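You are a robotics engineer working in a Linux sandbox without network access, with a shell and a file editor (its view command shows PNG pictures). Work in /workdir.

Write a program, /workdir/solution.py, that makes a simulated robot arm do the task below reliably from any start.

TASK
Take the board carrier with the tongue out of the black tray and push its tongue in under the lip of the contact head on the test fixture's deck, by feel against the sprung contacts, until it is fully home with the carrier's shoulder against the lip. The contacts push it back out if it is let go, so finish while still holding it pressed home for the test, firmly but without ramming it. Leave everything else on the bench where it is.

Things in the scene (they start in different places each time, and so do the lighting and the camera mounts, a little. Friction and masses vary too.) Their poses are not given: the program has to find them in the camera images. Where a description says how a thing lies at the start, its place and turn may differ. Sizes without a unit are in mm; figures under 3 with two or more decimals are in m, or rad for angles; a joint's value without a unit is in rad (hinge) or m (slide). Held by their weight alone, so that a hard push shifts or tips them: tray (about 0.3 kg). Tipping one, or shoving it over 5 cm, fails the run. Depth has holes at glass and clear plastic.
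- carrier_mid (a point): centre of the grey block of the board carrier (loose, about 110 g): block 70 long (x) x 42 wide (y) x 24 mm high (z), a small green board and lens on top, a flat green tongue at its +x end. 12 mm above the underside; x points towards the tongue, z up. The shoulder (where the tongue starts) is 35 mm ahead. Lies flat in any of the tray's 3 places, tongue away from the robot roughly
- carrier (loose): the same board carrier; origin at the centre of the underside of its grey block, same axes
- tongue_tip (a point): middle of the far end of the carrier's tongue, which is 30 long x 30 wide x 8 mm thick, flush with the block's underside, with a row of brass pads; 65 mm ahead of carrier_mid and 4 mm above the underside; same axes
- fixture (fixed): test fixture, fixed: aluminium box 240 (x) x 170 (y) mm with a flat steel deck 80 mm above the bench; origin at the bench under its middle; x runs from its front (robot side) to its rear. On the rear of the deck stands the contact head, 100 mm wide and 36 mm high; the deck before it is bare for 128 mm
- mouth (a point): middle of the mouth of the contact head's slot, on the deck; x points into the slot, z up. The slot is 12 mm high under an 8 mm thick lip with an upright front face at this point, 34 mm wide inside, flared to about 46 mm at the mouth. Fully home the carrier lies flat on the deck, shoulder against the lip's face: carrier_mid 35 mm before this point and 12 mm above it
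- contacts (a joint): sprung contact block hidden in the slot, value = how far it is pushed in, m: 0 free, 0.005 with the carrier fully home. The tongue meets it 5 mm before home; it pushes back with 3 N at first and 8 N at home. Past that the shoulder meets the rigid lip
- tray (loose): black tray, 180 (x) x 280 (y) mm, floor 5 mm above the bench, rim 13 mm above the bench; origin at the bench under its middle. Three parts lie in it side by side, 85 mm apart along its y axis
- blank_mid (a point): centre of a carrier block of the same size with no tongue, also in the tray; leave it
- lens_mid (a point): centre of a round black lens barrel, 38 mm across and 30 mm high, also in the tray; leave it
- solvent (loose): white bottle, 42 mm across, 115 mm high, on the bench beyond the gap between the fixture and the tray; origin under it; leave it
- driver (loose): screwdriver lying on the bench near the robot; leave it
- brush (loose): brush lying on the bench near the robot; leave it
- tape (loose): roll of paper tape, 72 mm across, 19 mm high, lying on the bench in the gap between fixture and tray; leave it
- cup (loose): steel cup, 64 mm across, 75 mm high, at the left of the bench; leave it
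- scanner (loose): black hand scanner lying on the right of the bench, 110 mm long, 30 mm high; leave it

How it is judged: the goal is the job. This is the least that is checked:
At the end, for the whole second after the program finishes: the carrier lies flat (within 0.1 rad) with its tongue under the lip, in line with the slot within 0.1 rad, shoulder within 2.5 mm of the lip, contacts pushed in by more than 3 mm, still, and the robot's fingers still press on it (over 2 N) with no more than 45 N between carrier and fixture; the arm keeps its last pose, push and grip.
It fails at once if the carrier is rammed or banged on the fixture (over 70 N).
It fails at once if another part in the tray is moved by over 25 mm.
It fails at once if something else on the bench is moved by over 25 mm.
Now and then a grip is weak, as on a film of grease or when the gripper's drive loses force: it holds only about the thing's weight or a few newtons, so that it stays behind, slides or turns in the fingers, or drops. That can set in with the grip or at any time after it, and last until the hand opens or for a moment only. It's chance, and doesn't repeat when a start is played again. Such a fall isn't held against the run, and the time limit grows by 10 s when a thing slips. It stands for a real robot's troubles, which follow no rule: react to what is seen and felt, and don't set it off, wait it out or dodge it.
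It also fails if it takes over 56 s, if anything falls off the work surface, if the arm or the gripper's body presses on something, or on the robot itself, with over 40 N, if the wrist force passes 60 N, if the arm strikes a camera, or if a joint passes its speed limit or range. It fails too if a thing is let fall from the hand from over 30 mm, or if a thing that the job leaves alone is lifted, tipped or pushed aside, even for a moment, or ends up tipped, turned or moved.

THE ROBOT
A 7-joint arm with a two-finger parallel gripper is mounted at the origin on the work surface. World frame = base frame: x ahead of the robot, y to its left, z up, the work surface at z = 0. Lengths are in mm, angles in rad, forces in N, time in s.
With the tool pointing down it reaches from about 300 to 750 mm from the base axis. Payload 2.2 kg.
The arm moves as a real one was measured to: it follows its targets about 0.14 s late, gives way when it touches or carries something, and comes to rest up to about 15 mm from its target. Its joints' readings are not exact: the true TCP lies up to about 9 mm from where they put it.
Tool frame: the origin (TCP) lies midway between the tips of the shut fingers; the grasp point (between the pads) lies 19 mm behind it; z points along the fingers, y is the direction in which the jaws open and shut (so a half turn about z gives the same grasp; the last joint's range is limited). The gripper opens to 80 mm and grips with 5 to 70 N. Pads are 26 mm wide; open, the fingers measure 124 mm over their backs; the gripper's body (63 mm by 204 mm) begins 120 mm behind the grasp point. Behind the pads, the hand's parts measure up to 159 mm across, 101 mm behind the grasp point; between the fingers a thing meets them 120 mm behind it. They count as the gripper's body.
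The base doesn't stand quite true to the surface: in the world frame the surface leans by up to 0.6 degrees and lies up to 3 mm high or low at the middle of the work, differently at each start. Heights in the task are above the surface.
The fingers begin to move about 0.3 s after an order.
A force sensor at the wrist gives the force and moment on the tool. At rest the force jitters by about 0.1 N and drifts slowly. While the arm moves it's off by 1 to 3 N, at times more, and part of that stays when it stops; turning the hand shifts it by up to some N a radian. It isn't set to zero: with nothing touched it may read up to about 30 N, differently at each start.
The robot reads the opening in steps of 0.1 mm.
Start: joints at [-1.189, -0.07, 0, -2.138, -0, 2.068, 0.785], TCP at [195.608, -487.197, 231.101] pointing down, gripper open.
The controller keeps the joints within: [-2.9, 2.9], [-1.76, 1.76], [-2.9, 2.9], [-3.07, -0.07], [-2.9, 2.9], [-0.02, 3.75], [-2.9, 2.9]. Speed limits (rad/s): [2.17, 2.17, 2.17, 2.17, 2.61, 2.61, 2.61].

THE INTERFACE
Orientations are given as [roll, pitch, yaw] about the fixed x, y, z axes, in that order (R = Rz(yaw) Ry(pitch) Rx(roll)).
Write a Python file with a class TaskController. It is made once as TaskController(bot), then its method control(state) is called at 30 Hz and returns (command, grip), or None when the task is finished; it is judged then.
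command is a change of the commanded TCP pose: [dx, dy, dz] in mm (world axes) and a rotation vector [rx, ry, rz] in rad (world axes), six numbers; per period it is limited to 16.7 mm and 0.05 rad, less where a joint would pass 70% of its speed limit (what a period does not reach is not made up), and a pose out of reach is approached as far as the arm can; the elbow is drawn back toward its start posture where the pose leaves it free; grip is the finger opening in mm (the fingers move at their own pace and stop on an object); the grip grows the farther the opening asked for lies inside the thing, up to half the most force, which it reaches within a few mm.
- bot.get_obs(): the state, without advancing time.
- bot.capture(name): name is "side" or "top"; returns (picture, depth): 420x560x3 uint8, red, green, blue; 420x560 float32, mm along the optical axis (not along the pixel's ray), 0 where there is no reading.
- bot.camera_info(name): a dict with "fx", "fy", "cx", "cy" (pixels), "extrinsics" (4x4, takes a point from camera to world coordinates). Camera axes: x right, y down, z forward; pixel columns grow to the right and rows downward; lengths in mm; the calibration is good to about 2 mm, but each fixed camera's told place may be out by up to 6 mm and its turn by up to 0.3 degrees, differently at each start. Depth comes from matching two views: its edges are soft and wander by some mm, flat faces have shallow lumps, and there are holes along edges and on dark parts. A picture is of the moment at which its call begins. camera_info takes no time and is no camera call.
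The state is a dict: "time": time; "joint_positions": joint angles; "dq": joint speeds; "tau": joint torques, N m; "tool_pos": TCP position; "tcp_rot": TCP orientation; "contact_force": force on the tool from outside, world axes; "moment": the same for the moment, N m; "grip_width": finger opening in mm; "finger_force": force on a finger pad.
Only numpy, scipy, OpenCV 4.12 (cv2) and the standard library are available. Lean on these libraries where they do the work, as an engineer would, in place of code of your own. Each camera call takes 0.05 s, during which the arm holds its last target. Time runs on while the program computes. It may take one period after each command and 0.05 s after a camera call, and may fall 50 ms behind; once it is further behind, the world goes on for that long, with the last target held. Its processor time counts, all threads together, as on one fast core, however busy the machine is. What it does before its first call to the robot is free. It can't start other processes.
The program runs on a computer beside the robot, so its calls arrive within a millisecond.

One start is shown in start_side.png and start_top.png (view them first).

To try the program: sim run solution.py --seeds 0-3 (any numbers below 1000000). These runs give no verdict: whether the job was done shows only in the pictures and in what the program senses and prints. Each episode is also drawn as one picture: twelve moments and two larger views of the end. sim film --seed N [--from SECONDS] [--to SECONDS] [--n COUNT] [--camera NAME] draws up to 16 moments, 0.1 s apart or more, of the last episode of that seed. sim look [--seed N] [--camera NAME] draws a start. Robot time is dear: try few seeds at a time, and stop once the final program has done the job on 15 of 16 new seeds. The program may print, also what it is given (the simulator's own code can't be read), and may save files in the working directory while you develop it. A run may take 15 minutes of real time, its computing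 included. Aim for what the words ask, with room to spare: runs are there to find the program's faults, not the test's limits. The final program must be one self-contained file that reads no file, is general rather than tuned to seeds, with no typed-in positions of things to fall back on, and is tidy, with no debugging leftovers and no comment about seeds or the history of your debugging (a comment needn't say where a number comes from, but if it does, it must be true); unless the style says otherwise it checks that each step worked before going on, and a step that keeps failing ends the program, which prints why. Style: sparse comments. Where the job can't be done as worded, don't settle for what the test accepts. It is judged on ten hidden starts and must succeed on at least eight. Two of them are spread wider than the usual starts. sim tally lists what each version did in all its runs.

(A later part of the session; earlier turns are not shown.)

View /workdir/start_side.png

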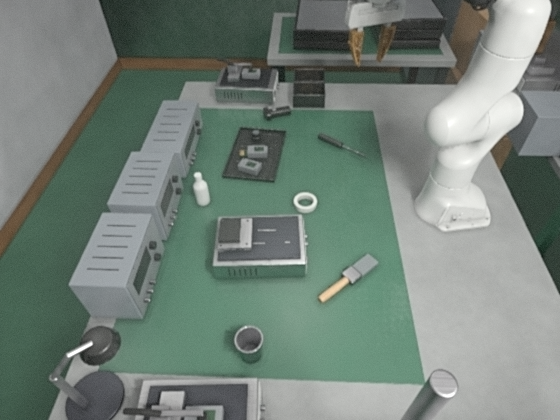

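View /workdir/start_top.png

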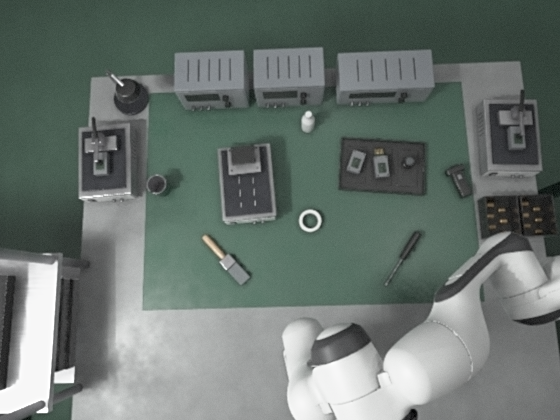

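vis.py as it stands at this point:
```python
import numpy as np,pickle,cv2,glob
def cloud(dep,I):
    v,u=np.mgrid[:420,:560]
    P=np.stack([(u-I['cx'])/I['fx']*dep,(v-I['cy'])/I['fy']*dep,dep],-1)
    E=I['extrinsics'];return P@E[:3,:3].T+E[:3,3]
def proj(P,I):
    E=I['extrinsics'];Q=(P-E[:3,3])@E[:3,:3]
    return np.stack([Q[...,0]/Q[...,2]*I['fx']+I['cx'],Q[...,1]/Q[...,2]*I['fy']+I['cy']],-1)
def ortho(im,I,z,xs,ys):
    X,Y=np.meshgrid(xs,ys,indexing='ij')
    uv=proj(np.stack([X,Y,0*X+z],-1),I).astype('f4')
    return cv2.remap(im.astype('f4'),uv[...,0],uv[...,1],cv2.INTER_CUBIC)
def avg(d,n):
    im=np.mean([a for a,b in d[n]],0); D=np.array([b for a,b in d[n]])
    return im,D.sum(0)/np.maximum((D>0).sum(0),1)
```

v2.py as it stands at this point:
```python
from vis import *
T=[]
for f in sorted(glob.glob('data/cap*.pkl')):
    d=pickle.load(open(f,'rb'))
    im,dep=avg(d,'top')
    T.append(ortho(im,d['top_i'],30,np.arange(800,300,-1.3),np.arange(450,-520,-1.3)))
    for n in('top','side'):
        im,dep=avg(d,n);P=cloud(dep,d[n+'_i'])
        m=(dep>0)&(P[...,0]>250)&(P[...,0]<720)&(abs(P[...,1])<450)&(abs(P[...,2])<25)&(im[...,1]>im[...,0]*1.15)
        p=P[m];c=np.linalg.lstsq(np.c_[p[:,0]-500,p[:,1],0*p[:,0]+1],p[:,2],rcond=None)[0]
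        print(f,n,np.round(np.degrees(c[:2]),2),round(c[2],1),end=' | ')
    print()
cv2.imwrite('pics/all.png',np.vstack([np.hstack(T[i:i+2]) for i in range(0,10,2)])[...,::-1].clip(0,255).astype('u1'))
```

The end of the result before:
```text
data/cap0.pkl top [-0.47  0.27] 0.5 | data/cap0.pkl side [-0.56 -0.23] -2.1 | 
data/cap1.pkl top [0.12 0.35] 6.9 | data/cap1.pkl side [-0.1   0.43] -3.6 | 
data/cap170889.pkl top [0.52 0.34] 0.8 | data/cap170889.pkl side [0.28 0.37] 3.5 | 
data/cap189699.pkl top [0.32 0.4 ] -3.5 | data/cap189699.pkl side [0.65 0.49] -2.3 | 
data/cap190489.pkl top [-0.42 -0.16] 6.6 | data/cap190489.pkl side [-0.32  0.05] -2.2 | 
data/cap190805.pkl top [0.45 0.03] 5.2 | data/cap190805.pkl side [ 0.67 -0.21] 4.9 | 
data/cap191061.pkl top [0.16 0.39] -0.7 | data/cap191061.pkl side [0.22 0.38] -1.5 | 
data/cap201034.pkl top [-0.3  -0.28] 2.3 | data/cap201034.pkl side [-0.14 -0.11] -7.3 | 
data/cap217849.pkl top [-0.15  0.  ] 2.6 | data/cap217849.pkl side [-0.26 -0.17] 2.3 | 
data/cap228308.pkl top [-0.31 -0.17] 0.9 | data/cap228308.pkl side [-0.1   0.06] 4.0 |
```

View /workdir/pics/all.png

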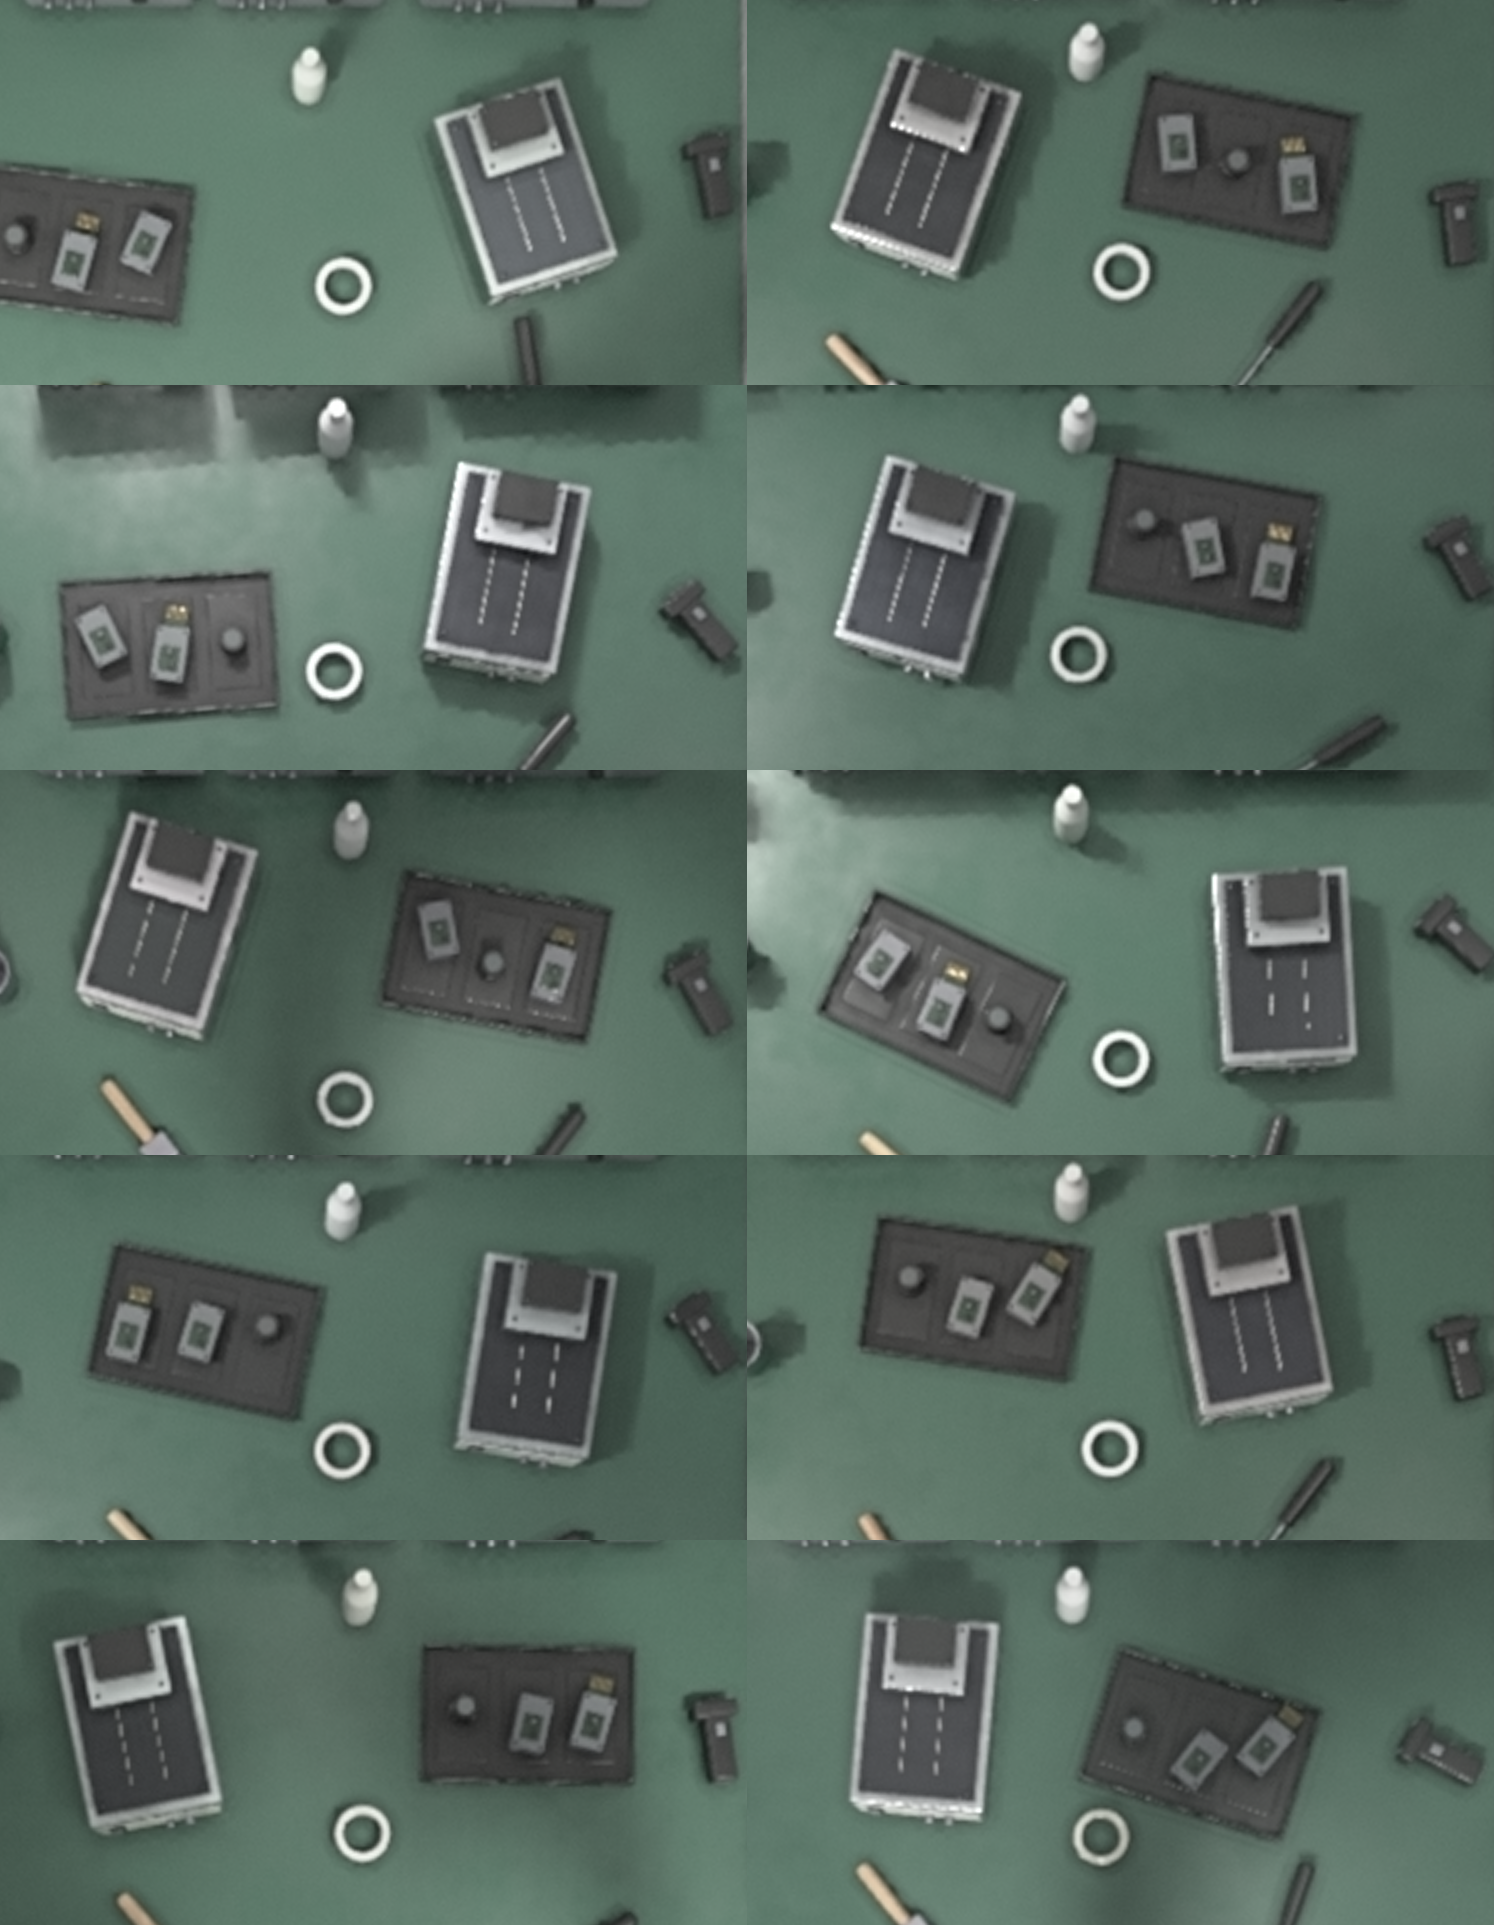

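```bash
cd /workdir; cat > v3.py <<'E'
from vis import *
from scipy import ndimage as ni
def plane(im,dep,I):
    P=cloud(dep,I)
    m=(dep>0)&(P[...,0]>250)&(P[...,0]<760)&(abs(P[...,1])<480)&(abs(P[...,2])<25)&(im[...,1]>im[...,0]*1.15)
    p=P[m];c=np.linalg.lstsq(np.c_[p[:,0],p[:,1],0*p[:,0]+1],p[:,2],rcond=None)[0]
    return P,c
def patch(im,I,c,pose,z,xs,ys):
    X,Y=np.meshgrid(xs,ys,indexing='ij');s,k=np.sin(pose[2]),np.cos(pose[2])
    x=pose[0]+k*X-s*Y;y=pose[1]+s*X+k*Y
    uv=proj(np.stack([x,y,z+c[0]*x+c[1]*y+c[2]],-1),I).astype('f4')
    return cv2.remap(im.astype('f4'),uv[...,0],uv[...,1],cv2.INTER_CUBIC)
def rect(p):
    (x,y),(w,h),a=cv2.minAreaRect(p.astype('f4'));a=np.radians(a)
    if h>w:a+=np.pi/2;w,h=h,w
    return np.array([x,y,(a+np.pi/2)%np.pi-np.pi/2]),w,h
A=[];B=[]
for f in sorted(glob.glob('data/cap*.pkl'))[:5]:
    d=pickle.load(open(f,'rb'))
    im,dep=avg(d,'top');I=d['top_i'];P,c=plane(im,dep,I)
    h=P[...,2]-P[...,:2]@c[:2]-c[2]
    m=(h>60)&(h<135)&(P[...,0]>280)&(P[...,0]<760)&(abs(P[...,1])<480)&(dep>0)
    L,n=ni.label(m);k=np.argmax(np.bincount(L.ravel())[1:])+1
    pose,w,hh=rect(P[L==k][:,:2]);print(pose,w,hh)
    br=(im[...,0]-im[...,2]>20)&(h<25)&(P[...,0]>400)&(P[...,0]<760)&(abs(P[...,1])<480)
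    b=np.median(P[br],0)
    L,n=ni.label((h>17)&(h<45))
    cs=[(np.linalg.norm(P[L==k].mean(0)[:2]-b[:2]),k) for k in range(1,n+1) if 150<(L==k).sum()<500]
    cp,w,hh=rect(P[L==min(cs)[1]][:,:2]);print(' ',cp,w,hh,b)
    a=[];bb=[]
    for n in('top','side'):
        im,dep=avg(d,n);I=d[n+'_i'];P,c=plane(im,dep,I)
        a.append(patch(im,I,c,pose,80,np.arange(150,-150,-.6),np.arange(105,-105,-.6)))
        bb.append(patch(im,I,c,cp,29,np.arange(80,-60,-.3),np.arange(52.5,-52.5,-.3)))
    A.append(np.vstack(a));B.append(np.vstack(bb))
cv2.imwrite('pics/a.png',np.hstack(A)[...,::-1].clip(0,255).astype('u1'))
cv2.imwrite('pics/b.png',(np.hstack(B)[...,::-1]*1.4).clip(0,255).astype('u1'))
E
python3 v3.py
```

View /workdir/pics/a.png

View /workdir/pics/b.png

```text
[ 5.48268982e+02 -2.26698196e+02  2.99603459e-01] 241.58885192871094 169.4988250732422
  [ 4.67637329e+02  3.52743591e+02 -1.59712034e-01] 72.79257202148438 42.11468505859375 [516.14470846 340.77939611  10.53167048]
[ 5.79725098e+02  2.10718201e+02 -3.32017092e-01] 247.1269989013672 165.93893432617188
  [ 5.63409912e+02 -2.68154083e+02  3.51197544e-02] 68.46843719482422 48.38264083862305 [ 618.00118101 -264.61959859   10.43532036]
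[ 5.51498901e+02 -2.03723877e+02 -1.78996516e-01] 246.017333984375 171.4066925048828
  [ 4.54571442e+02  2.30755692e+02 -1.11520670e-01] 72.89511108398438 44.90761184692383 [508.83782071 220.77378136  13.05365939]
[ 5.55859375e+02  2.14899597e+02 -2.85210571e-01] 248.65872192382812 171.53273010253906
  [ 5.61757874e+02 -2.39945526e+02 -1.81410539e-01] 66.44259643554688 45.58934783935547 [ 616.58292502 -248.11284168    5.81006305]
[ 5.91315430e+02  2.26048309e+02 -2.51367786e-01] 248.94464111328125 170.65115356445312
  [ 5.33594543e+02 -2.72033661e+02 -2.84961033e-01] 72.2296371459961 38.904964447021484 [ 589.01396618 -286.72704359   14.59045264]
```

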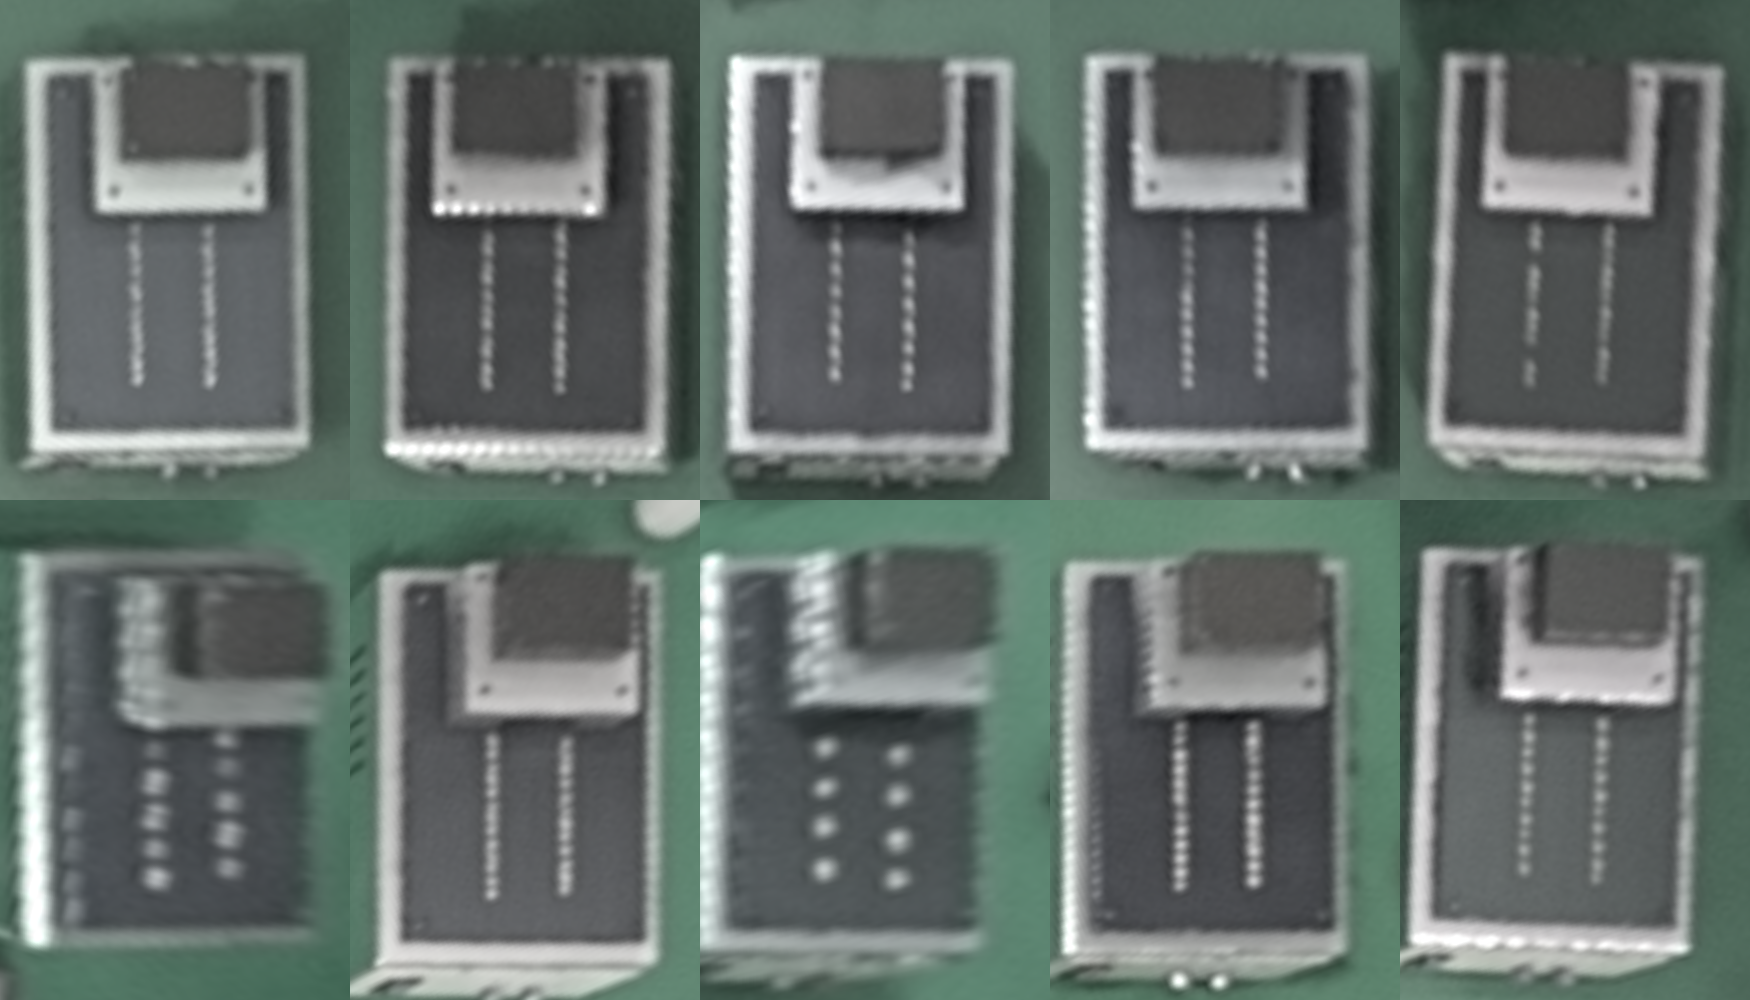

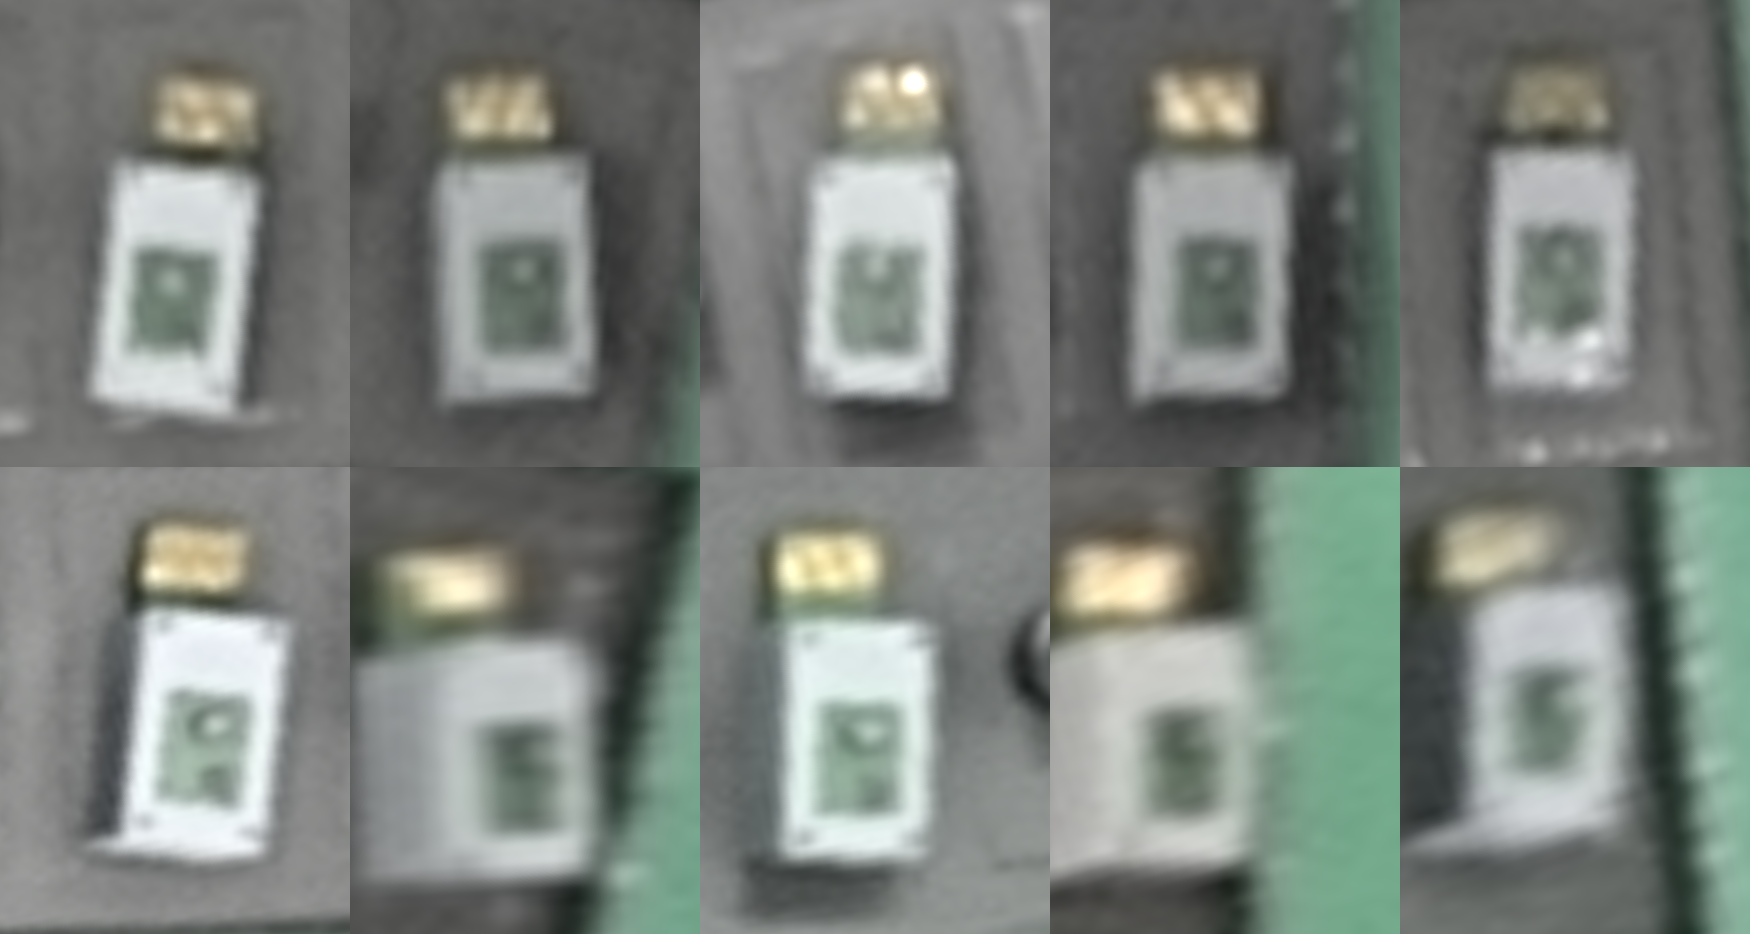

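```bash
cd /workdir; cat > percep.py <<'E'
import cv2
import numpy as np
from scipy import ndimage, optimize, special

cv2.setNumThreads(1)

def rot_z(yaw):
    c, s = np.cos(yaw), np.sin(yaw)
    return np.array([[c, -s, 0], [s, c, 0], [0, 0, 1]])

def wrap(a):
    return (a + np.pi) % (2 * np.pi) - np.pi

def plate(x0, x1, y0, y1, z):
    return np.array([[x0, y0, z], [x1, y0, z], [x1, y1, z], [x0, y1, z]], float)

def box(x0, x1, y0, y1, z0, z1):
    top, low = plate(x0, x1, y0, y1, z1), plate(x0, x1, y0, y1, z0)
    return [np.array([low[i - 1], low[i], top[i], top[i - 1]]) for i in range(4)] + [top]

class View:
    def __init__(self, frames, info, bench=None):
        self.rgb = np.mean([f[0] for f in frames], axis=0, dtype=np.float32)
        depths = np.array([f[1] for f in frames])
        depth = depths.sum(0) / np.maximum((depths > 0).sum(0), 1)
        self.focal = np.array([info["fx"], info["fy"]])
        self.centre = np.array([info["cx"], info["cy"]])
        self.rot, self.origin = info["extrinsics"][:3, :3], info["extrinsics"][:3, 3]
        v, u = np.indices(depth.shape)
        self.rays = np.dstack([(np.dstack([u, v]) - self.centre) / self.focal, np.ones(depth.shape)]) @ self.rot.T
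        self.points = self.origin + self.rays * depth[..., None]
        x, y, z = np.moveaxis(self.points, -1, 0)
        self.valid = (depth > 0) & (x > 250) & (x < 770) & (np.abs(y) < 490)
        self.bench = self._fit_bench() if bench is None else bench
        self.points[..., 2] -= self.points[..., :2] @ self.bench[:2] + self.bench[2]
        self.height = self.points[..., 2]

    def _fit_bench(self):
        mat = self.valid & (np.abs(self.points[..., 2]) < 25) & (self.rgb[..., 1] > 1.15 * self.rgb[..., 0])
        p = self.points[ndimage.binary_erosion(mat, iterations=3)]
        return np.linalg.lstsq(np.c_[p[:, :2], np.ones(len(p))], p[:, 2], rcond=None)[0]

    def project(self, p):
        p = np.array(p, float)
        p[..., 2] += p[..., :2] @ self.bench[:2] + self.bench[2]
        q = (p - self.origin) @ self.rot
        return q[..., :2] / q[..., 2:] * self.focal + self.centre

    def at_height(self, uv, h):
        ray = self.rot @ np.append((uv - self.centre) / self.focal, 1)
        n = np.array([-self.bench[0], -self.bench[1], 1])
        p = self.origin + ray * (h + self.bench[2] - n @ self.origin) / (n @ ray)
        return np.array([p[0], p[1], h])

    def fit(self, faces, region, pos, yaw, hidden=None, blurs=(1.0, 0.4)):
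        faces = np.array(faces)
        for blur in blurs:
            mask = np.zeros(self.rgb.shape[:2], np.uint8)
            outline = self.project(pos + region @ rot_z(yaw).T)
            cv2.fillConvexPoly(mask, cv2.convexHull(np.round(outline).astype(np.int32)), 1)
            if hidden is not None:
                mask[hidden] = 0
            v, u = np.nonzero(mask)
            px = np.array([u, v], np.float32)
            seen = cv2.GaussianBlur(self.rgb, (0, 0), 1.5 * blur)[v, u]
            seen = np.sqrt(seen)
            def residual(d):
                quads = self.project(pos + [d[0], d[1], 0] + faces @ rot_z(yaw + d[2] / 50).T)
                edges = np.roll(quads, -1, 1) - quads
                facing = edges[:, 0, 0] * edges[:, 1, 1] < edges[:, 0, 1] * edges[:, 1, 0]
                quads, edges = quads[facing], edges[facing]
                normals = edges[..., ::-1] * [1, -1] / np.linalg.norm(edges, axis=-1, keepdims=True)
                inside = normals @ px - (normals * quads).sum(-1, keepdims=True)
                soft = special.expit(inside / np.hypot(blur, 0.3))
                cover = (soft[:, 0] + soft[:, 2] - 1).clip(0) * (soft[:, 1] + soft[:, 3] - 1).clip(0)
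                free, layers = np.ones(len(u)), []
                for c in cover[::-1]:
                    layers.append(c * free)
                    free = free * (1 - c)
                a = np.array(layers + [free])
                colours = np.linalg.solve(a @ a.T + 1e-3 * np.eye(len(a)), a @ seen)
                return (a.T @ colours - seen).ravel()
            res = optimize.least_squares(residual, np.zeros(3), jac=lambda d: optimize.approx_fprime(d, residual, 0.05), max_nfev=10, xtol=0.02, ftol=1e-3, x_scale=3)
            pos, yaw = pos + [res.x[0], res.x[1], 0], yaw + res.x[2] / 50
        self.dbg=(u,v,seen,res.fun.reshape(-1,3))
        return pos, yaw, 1 - res.fun.var() / seen.var(0).mean()

CARRIER = (box(35, 65, -15, 15, 0, 8) + [plate(44, 62, -13, 13, 8)] + box(-35, 35, -21, 21, 0, 24) + [plate(-22, 10, -12.5, 12.5, 25)])
CARRIER_REGION = np.vstack([plate(-43, 72, -29, 29, z) for z in (0, 24)])
FIXTURE = ([plate(-110, 110, -75, 75, 0), plate(-90, 6, -23, -21, 0), plate(-90, 6, 21, 23, 0)] + box(8, 98, -50, 50, 0, 20) + box(42, 100, -38, 38, 20, 36))
FIXTURE_REGION = plate(-116, 70, -81, 81, 0)
E
cat > t1.py <<'E'
from percep import *
import pickle,glob,time
def rect(p):
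    (x,y),(w,h),a=cv2.minAreaRect(p.astype('f4'));a=np.radians(a)
    if h>w:a+=np.pi/2;w,h=h,w
    return np.array([x,y,(a+np.pi/2)%np.pi-np.pi/2]),w,h
def dbg(V,s):
    u,v,seen,r=V.dbg;o=np.zeros((2,420,560,3));o[0,v,u]=seen**2;o[1,v,u]=(seen+r)**2
    cu,cv=int(u.mean()),int(v.mean())
    return cv2.resize(np.hstack(o[:,cv-s:cv+s,cu-s:cu+s]),(440,220),interpolation=cv2.INTER_NEAREST)
np.set_printoptions(precision=1,suppress=True)
R=[]
for f in sorted(glob.glob('data/cap*.pkl')):
    d=pickle.load(open(f,'rb'))
    T,S=[View(d[n][:3],d[n+'_i']) for n in('top','side')]
    m=T.valid&(T.height>60)&(T.height<135)
    L,n=ndimage.label(m);k=np.argmax(np.bincount(L.ravel())[1:])+1
    p,w,h=rect(T.points[L==k][:,:2])
    br=T.valid&(T.rgb[...,0]-T.rgb[...,2]>20)&(T.height<25)&(T.points[...,0]>420)
    b=np.median(T.points[br],0)
    L,n=ndimage.label((T.height>17)&(T.height<45))
    cs=[(np.linalg.norm(T.points[L==k].mean(0)[:2]-b[:2]),k) for k in range(1,n+1) if 150<(L==k).sum()<500]
    c,w,hh=rect(T.points[L==min(cs)[1]][:,:2])
    row=[]
    for M,Rg,p,z,s in((FIXTURE,FIXTURE_REGION,p,80,55),(CARRIER,CARRIER_REGION,c,5,28)):
        t=time.time()
        a=T.fit(M,Rg,np.array([p[0],p[1],z]),p[2]);b=S.fit(M,Rg,a[0],a[1],blurs=(2,1,.4))
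        print(a[0],round(a[1],3),round(a[2],2),b[0]-a[0],round(b[1]-a[1],3),round(b[2],2),round(time.time()-t,2),end=' | ')
        row+=[dbg(T,s),dbg(S,s)]
    print();R.append(np.hstack(row))
cv2.imwrite('pics/a.png',np.vstack(R[:7])[...,::-1].clip(0,255).astype('u1'))
E
OPENBLAS_NUM_THREADS=1 python3 t1.py
```

View /workdir/pics/a.png

```text
[ 556.2 -222.2   80. ] 0.323 0.68 [  4.2 -15.4   0. ] -0.05 0.72 0.29 | [463.5 353.1   5. ] -0.264 0.95 [ 4.5 -9.1  0. ] -0.003 0.94 0.14 | 
[584.5 208.8  80. ] -0.347 0.86 [-4.1 -0.2  0. ] 0.013 0.79 0.32 | [ 560.8 -266.3    5. ] 0.074 0.92 [-3.5 -1.7  0. ] -0.023 0.87 0.13 | 
[ 558.2 -204.1   80. ] -0.192 0.71 [1.7 3.8 0. ] -0.041 0.75 0.31 | [450.  229.2   5. ] -0.138 0.84 [3.7 7.  0. ] 0.001 0.88 0.15 | 
[564.3 210.9  80. ] -0.289 0.72 [-0.1  6.9  0. ] 0.013 0.81 0.43 | [ 560.6 -236.5    5. ] -0.191 0.88 [0.7 5.  0. ] 0.053 0.71 0.14 | 
[597.2 225.5  80. ] -0.301 0.85 [7.5 4.1 0. ] 0.014 0.79 0.34 | [ 536.5 -267.9    5. ] -0.294 0.92 [9.2 0.9 0. ] -0.023 0.92 0.14 | 
[ 542.6 -238.5   80. ] 0.061 0.73 [0.3 4.6 0. ] -0.064 0.82 0.29 | [489.1 197.5   5. ] -0.371 0.82 [-0.1 10.3  0. ] -0.008 0.9 0.17 | 
[ 538.2 -241.1   80. ] -0.151 0.79 [3.3 1.2 0. ] -0.017 0.76 0.25 | [571.2 283.3   5. ] -0.249 0.92 [0.7 2.9 0. ] 0.014 0.94 0.16 | 
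[ 594.3 -192.8   80. ] 0.193 0.8 [-0.9  1.4  0. ] -0.03 0.77 0.32 | [621.5  76.9   5. ] -0.56 0.91 [-5.4  7.6  0. ] 0.018 0.82 0.15 | 
[560.5 267.7  80. ] 0.197 0.81 [-2.3 -1.1  0. ] -0.003 0.84 0.37 | [ 564.3 -320.3    5. ] -0.275 0.93 [-2.6 -1.5  0. ] -0.018 0.77 0.12 | 
[572.3 214.7  80. ] -0.089 0.85 [4.8 6.5 0. ] 0.003 0.79 0.34 | [818.3  25.4   5. ] -1.474 0.42 [ 1.1 23.3  0. ] -0.046 0.51 0.2 | 
numpy/_core/fromnumeric.py:3860: RuntimeWarning: Mean of empty slice.
  return _methods._mean(a, axis=axis, dtype=dtype,
numpy/_core/_methods.py:136: RuntimeWarning: invalid value encountered in divide
  ret = um.true_divide(
```

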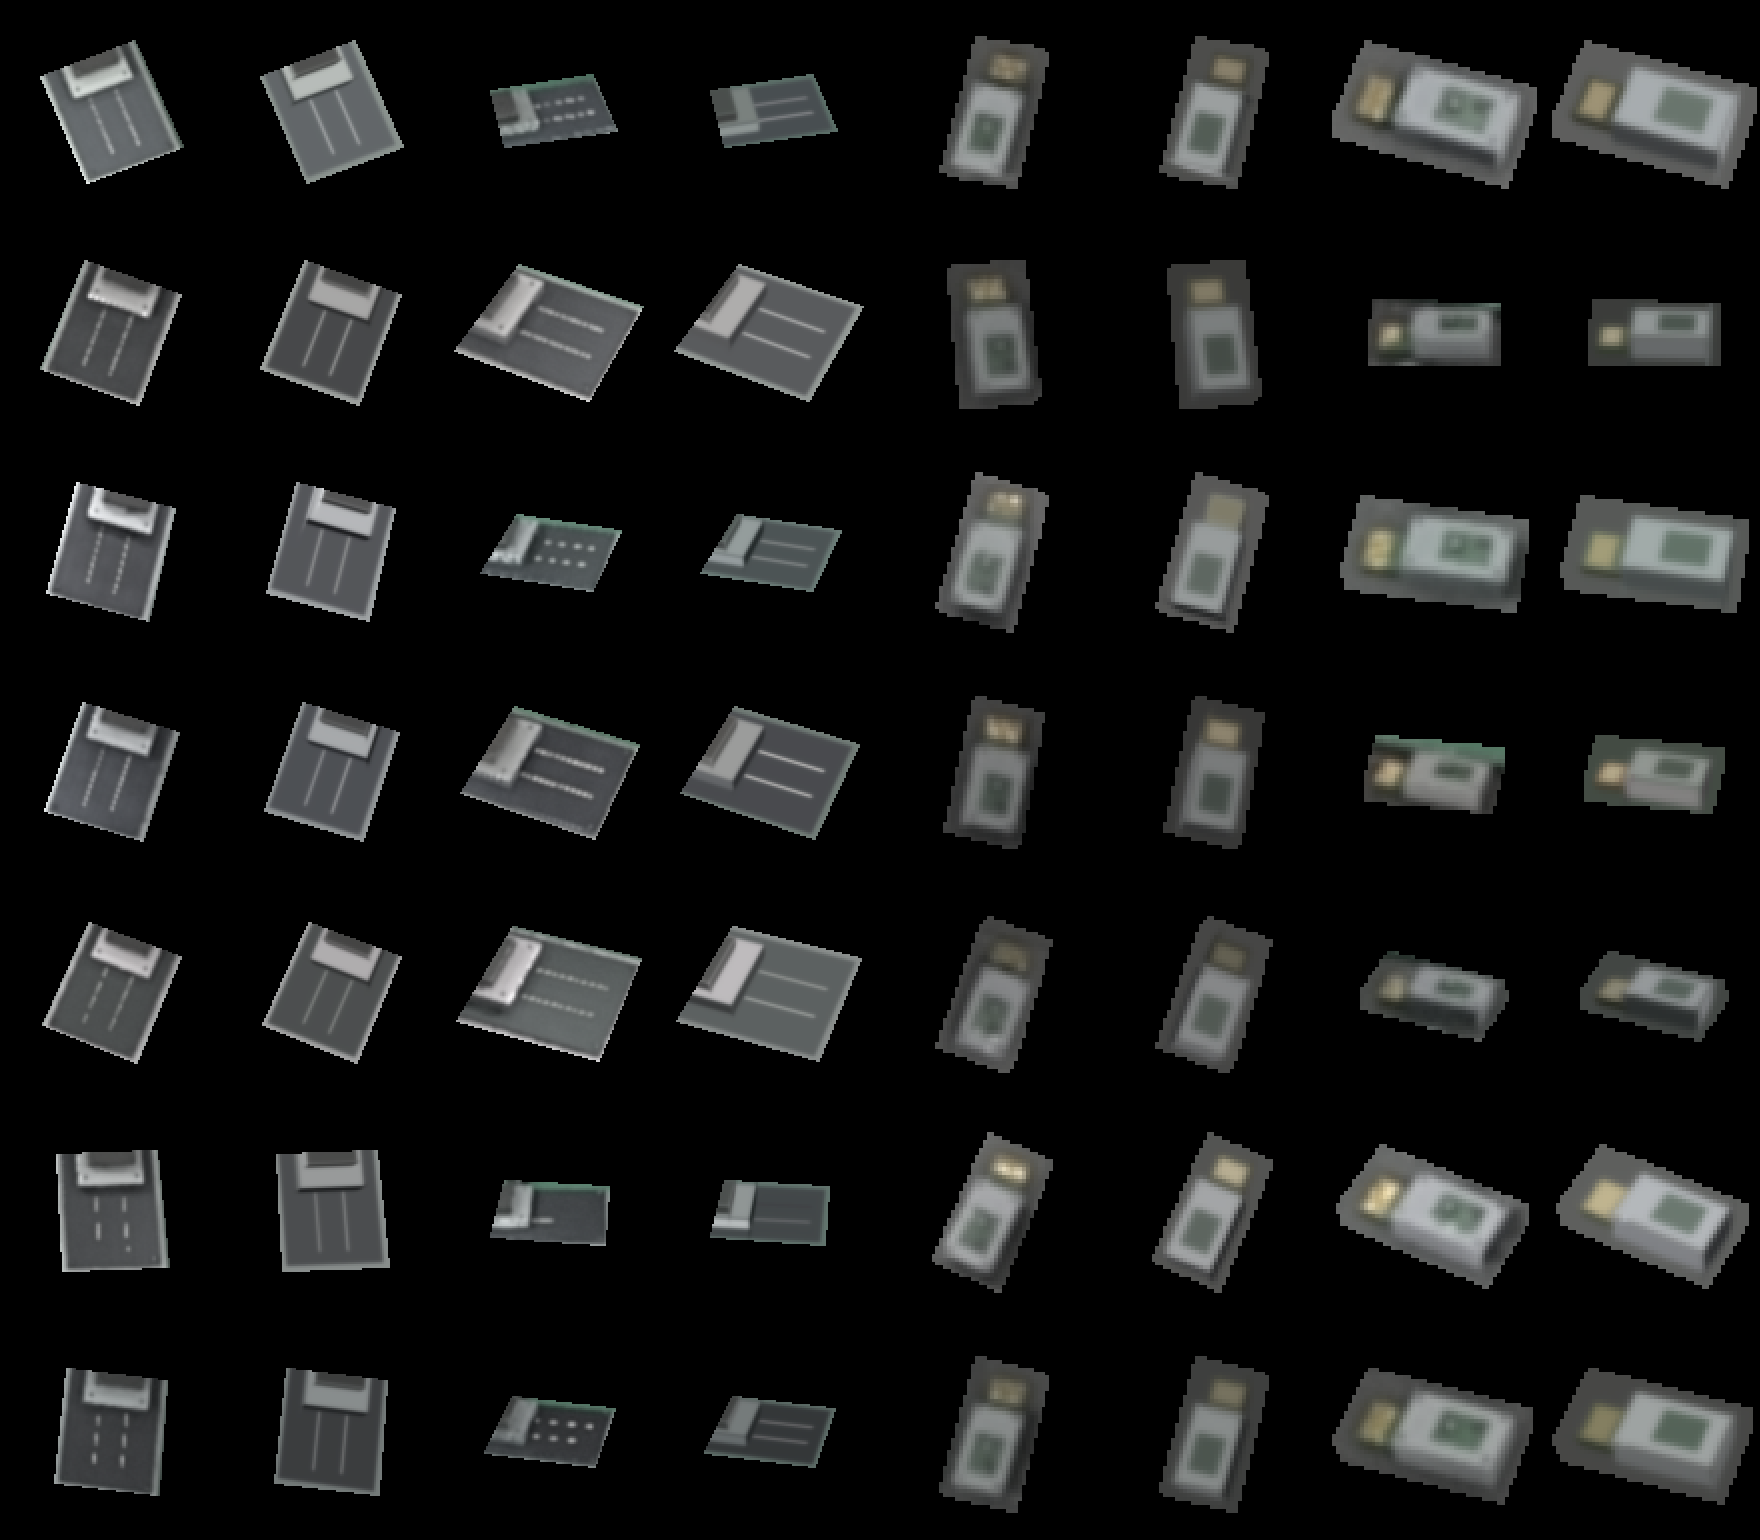

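```bash
cd /workdir; cat > cal.py <<'E'
from percep import *
import pickle,glob,time,sys
np.set_printoptions(precision=1,suppress=True,linewidth=200)
def rect(p):
    (x,y),(w,h),a=cv2.minAreaRect(p.astype('f4'));a=np.radians(a)
    if h>w:a+=np.pi/2;w,h=h,w
    return np.array([x,y,(a+np.pi/2)%np.pi-np.pi/2]),w,h
def resid(V,faces,pos,yaw,u,v,seen,blur=.4):
    px=np.array([u,v],'f4');faces=np.array(faces)
    quads = V.project(pos + faces @ rot_z(yaw).T)
    edges = np.roll(quads, -1, 1) - quads
    facing = edges[:, 0, 0] * edges[:, 1, 1] < edges[:, 0, 1] * edges[:, 1, 0]
    quads, edges = quads[facing], edges[facing]
    normals = edges[..., ::-1] * [1, -1] / np.linalg.norm(edges, axis=-1, keepdims=True)
    inside = normals @ px - (normals * quads).sum(-1, keepdims=True)
    soft = special.expit(inside / np.hypot(blur, 0.3))
    cover = (soft[:, 0] + soft[:, 2] - 1).clip(0) * (soft[:, 1] + soft[:, 3] - 1).clip(0)
    free, layers = np.ones(len(u)), []
    for c in cover[::-1]:
        layers.append(c * free);free = free * (1 - c)
    a = np.array(layers + [free])
    colours = np.linalg.solve(a @ a.T + 1e-3 * np.eye(len(a)), a @ seen)
    return (a.T @ colours - seen).ravel()
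def FM(q):
    t,x0,x1,b,l0,l1,ly,h0,h1,hy,hz,c0,c1,cy,cz=q
    return box(-120,120,-85,85,-80,-t)+[plate(x0,x1,-b,b,0),plate(l0,l1,-ly-1,-ly+1,0),plate(l0,l1,ly-1,ly+1,0)]+box(h0,h1,-hy,hy,0,hz)+box(c0,c1,-cy,cy,hz,cz)
def CM(q):
    p0,p1,py,b0,b1,by,bz=q
    return box(35, 65, -15, 15, 0, 8) + [plate(p0,p1, -py,py, 8)] + box(-35, 35, -21, 21, 0, 24) + [plate(b0,b1, -by,by,bz)]
if __name__=='__main__':
  FR=plate(-128,128,-93,93,0)
  items=[[],[]]
  for f in sorted(glob.glob('data/cap*.pkl'))[:9]:
    d=pickle.load(open(f,'rb'))
    T,S=[View(d[n],d[n+'_i']) for n in('top','side')]
    m=T.valid&(T.height>60)&(T.height<135)
    L,n=ndimage.label(m);k=np.argmax(np.bincount(L.ravel())[1:])+1
    p,w,h=rect(T.points[L==k][:,:2])
    br=T.valid&(T.rgb[...,0]-T.rgb[...,2]>20)&(T.height<25)&(T.points[...,0]>420)
    b=np.median(T.points[br],0)
    L,n=ndimage.label((T.height>17)&(T.height<45))
    cs=[(np.linalg.norm(T.points[L==k].mean(0)[:2]-b[:2]),k) for k in range(1,n+1) if 150<(L==k).sum()<500]
    c,w,hh=rect(T.points[L==min(cs)[1]][:,:2])
    qs=[np.array([2,-110,110,75,-90,6,22,10,98,50,20,42,100,38,36.]),np.array([44,62,13,-22,10,12.5,25])]
    for i,(M,Rg,p,z) in enumerate(((FM(qs[0]),FR,p,80),(CM(qs[1]),CARRIER_REGION,c,5))):
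        a=T.fit(M,Rg,np.array([p[0],p[1],z]),p[2]);b=S.fit(M,Rg,a[0],a[1],blurs=(2,1,.4))
        items[i]+=[(T,a[0],a[1],*T.dbg[:3]),(S,b[0],b[1],*S.dbg[:3])]
  for it,M,q in zip(items,(FM,CM),qs):
    n=len(q);ds=np.zeros((len(it),3))
    for _ in range(6):
        H=np.eye(n)*3;g=np.zeros(n);st=[];tot=0
        for (V,p,y,u,v,s),d in zip(it,ds):
            fn=lambda x:resid(V,M(x[3:]),p+[x[0],x[1],0],y+x[2]/50,u,v,s)
            x=np.r_[d,q];r=fn(x);J=optimize.approx_fprime(x,fn,.05);A=J.T@J;b=J.T@r;Ai=np.linalg.inv(A[:3,:3])
            H+=A[3:,3:]-A[3:,:3]@Ai@A[:3,3:];g+=b[3:]-A[3:,:3]@Ai@b[:3];st.append((Ai,A[:3,3:],b[:3]));tot+=r@r
        dq=-np.linalg.solve(H,g);q=q+dq
        for d,(Ai,B,b) in zip(ds,st):d-=Ai@(b+B@dq)
        print(round(tot),q)
    P=np.array([[*(p[:2]+d[:2]),1000*(y+d[2]/50)] for (V,p,y,*_),d in zip(it,ds)])
    print((P[1::2]-P[::2]).T)
E
OPENBLAS_NUM_THREADS=1 python3 cal.py 2>&1 | grep -v -i warn
```

```text
173931 [   4.4 -109.6  109.9   73.8  -87.     6.5   22.    13.2  101.8   50.3   20.8   43.7  104.3   38.5   35.1]
128282 [   5.5 -108.5  109.7   73.9  -84.5    8.5   22.    16.2  104.5   50.3   20.8   45.5  106.8   38.9   34.9]
108219 [   6.  -107.3  109.7   74.   -82.7   10.2   22.    18.1  105.7   50.1   20.7   47.   107.5   39.1   34.6]
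99396 [   6.2 -106.5  110.    74.1  -81.7   11.4   22.    19.2  106.4   50.1   20.7   48.   107.5   39.2   34.4]
96281 [   6.3 -106.1  110.3   74.2  -81.1   12.1   22.    19.6  107.    50.    20.7   48.6  107.4   39.3   34.2]
95170 [   6.3 -106.   110.4   74.2  -80.9   12.4   22.    19.8  107.    50.    20.7   48.9  107.4   39.3   34.1]
[[  7.1  -5.2   1.4  -0.8   5.5  -0.6   4.3   0.4  -3.6]
 [-17.4   0.8   3.8   7.3   5.2   4.9   2.2  -2.1   0. ]
 [  8.   10.3 -17.8  17.8  10.9 -44.1   4.8  31.9   2.8]]
11942 [ 45.7  63.4  14.2 -22.2  11.   12.3  25. ]
11021 [ 46.8  64.1  14.7 -22.   11.3  12.3  25. ]
10800 [ 47.2  64.3  14.7 -21.9  11.5  12.3  25. ]
10725 [ 47.4  64.4  14.7 -21.8  11.5  12.3  25. ]
10651 [ 47.4  64.5  14.7 -21.8  11.6  12.3  25. ]
10558 [ 47.5  64.5  14.7 -21.8  11.6  12.3  25. ]
[[  4.7  -3.4   2.6  -1.2   9.6   0.8   1.2  -5.   -2.7]
 [ -9.3  -1.8   6.9   5.    0.8   9.9   2.7   7.1  -1.5]
 [ -9.7 -25.5  -7.  -28.4 -26.2 -11.5  11.6  15.8 -18.9]]
```

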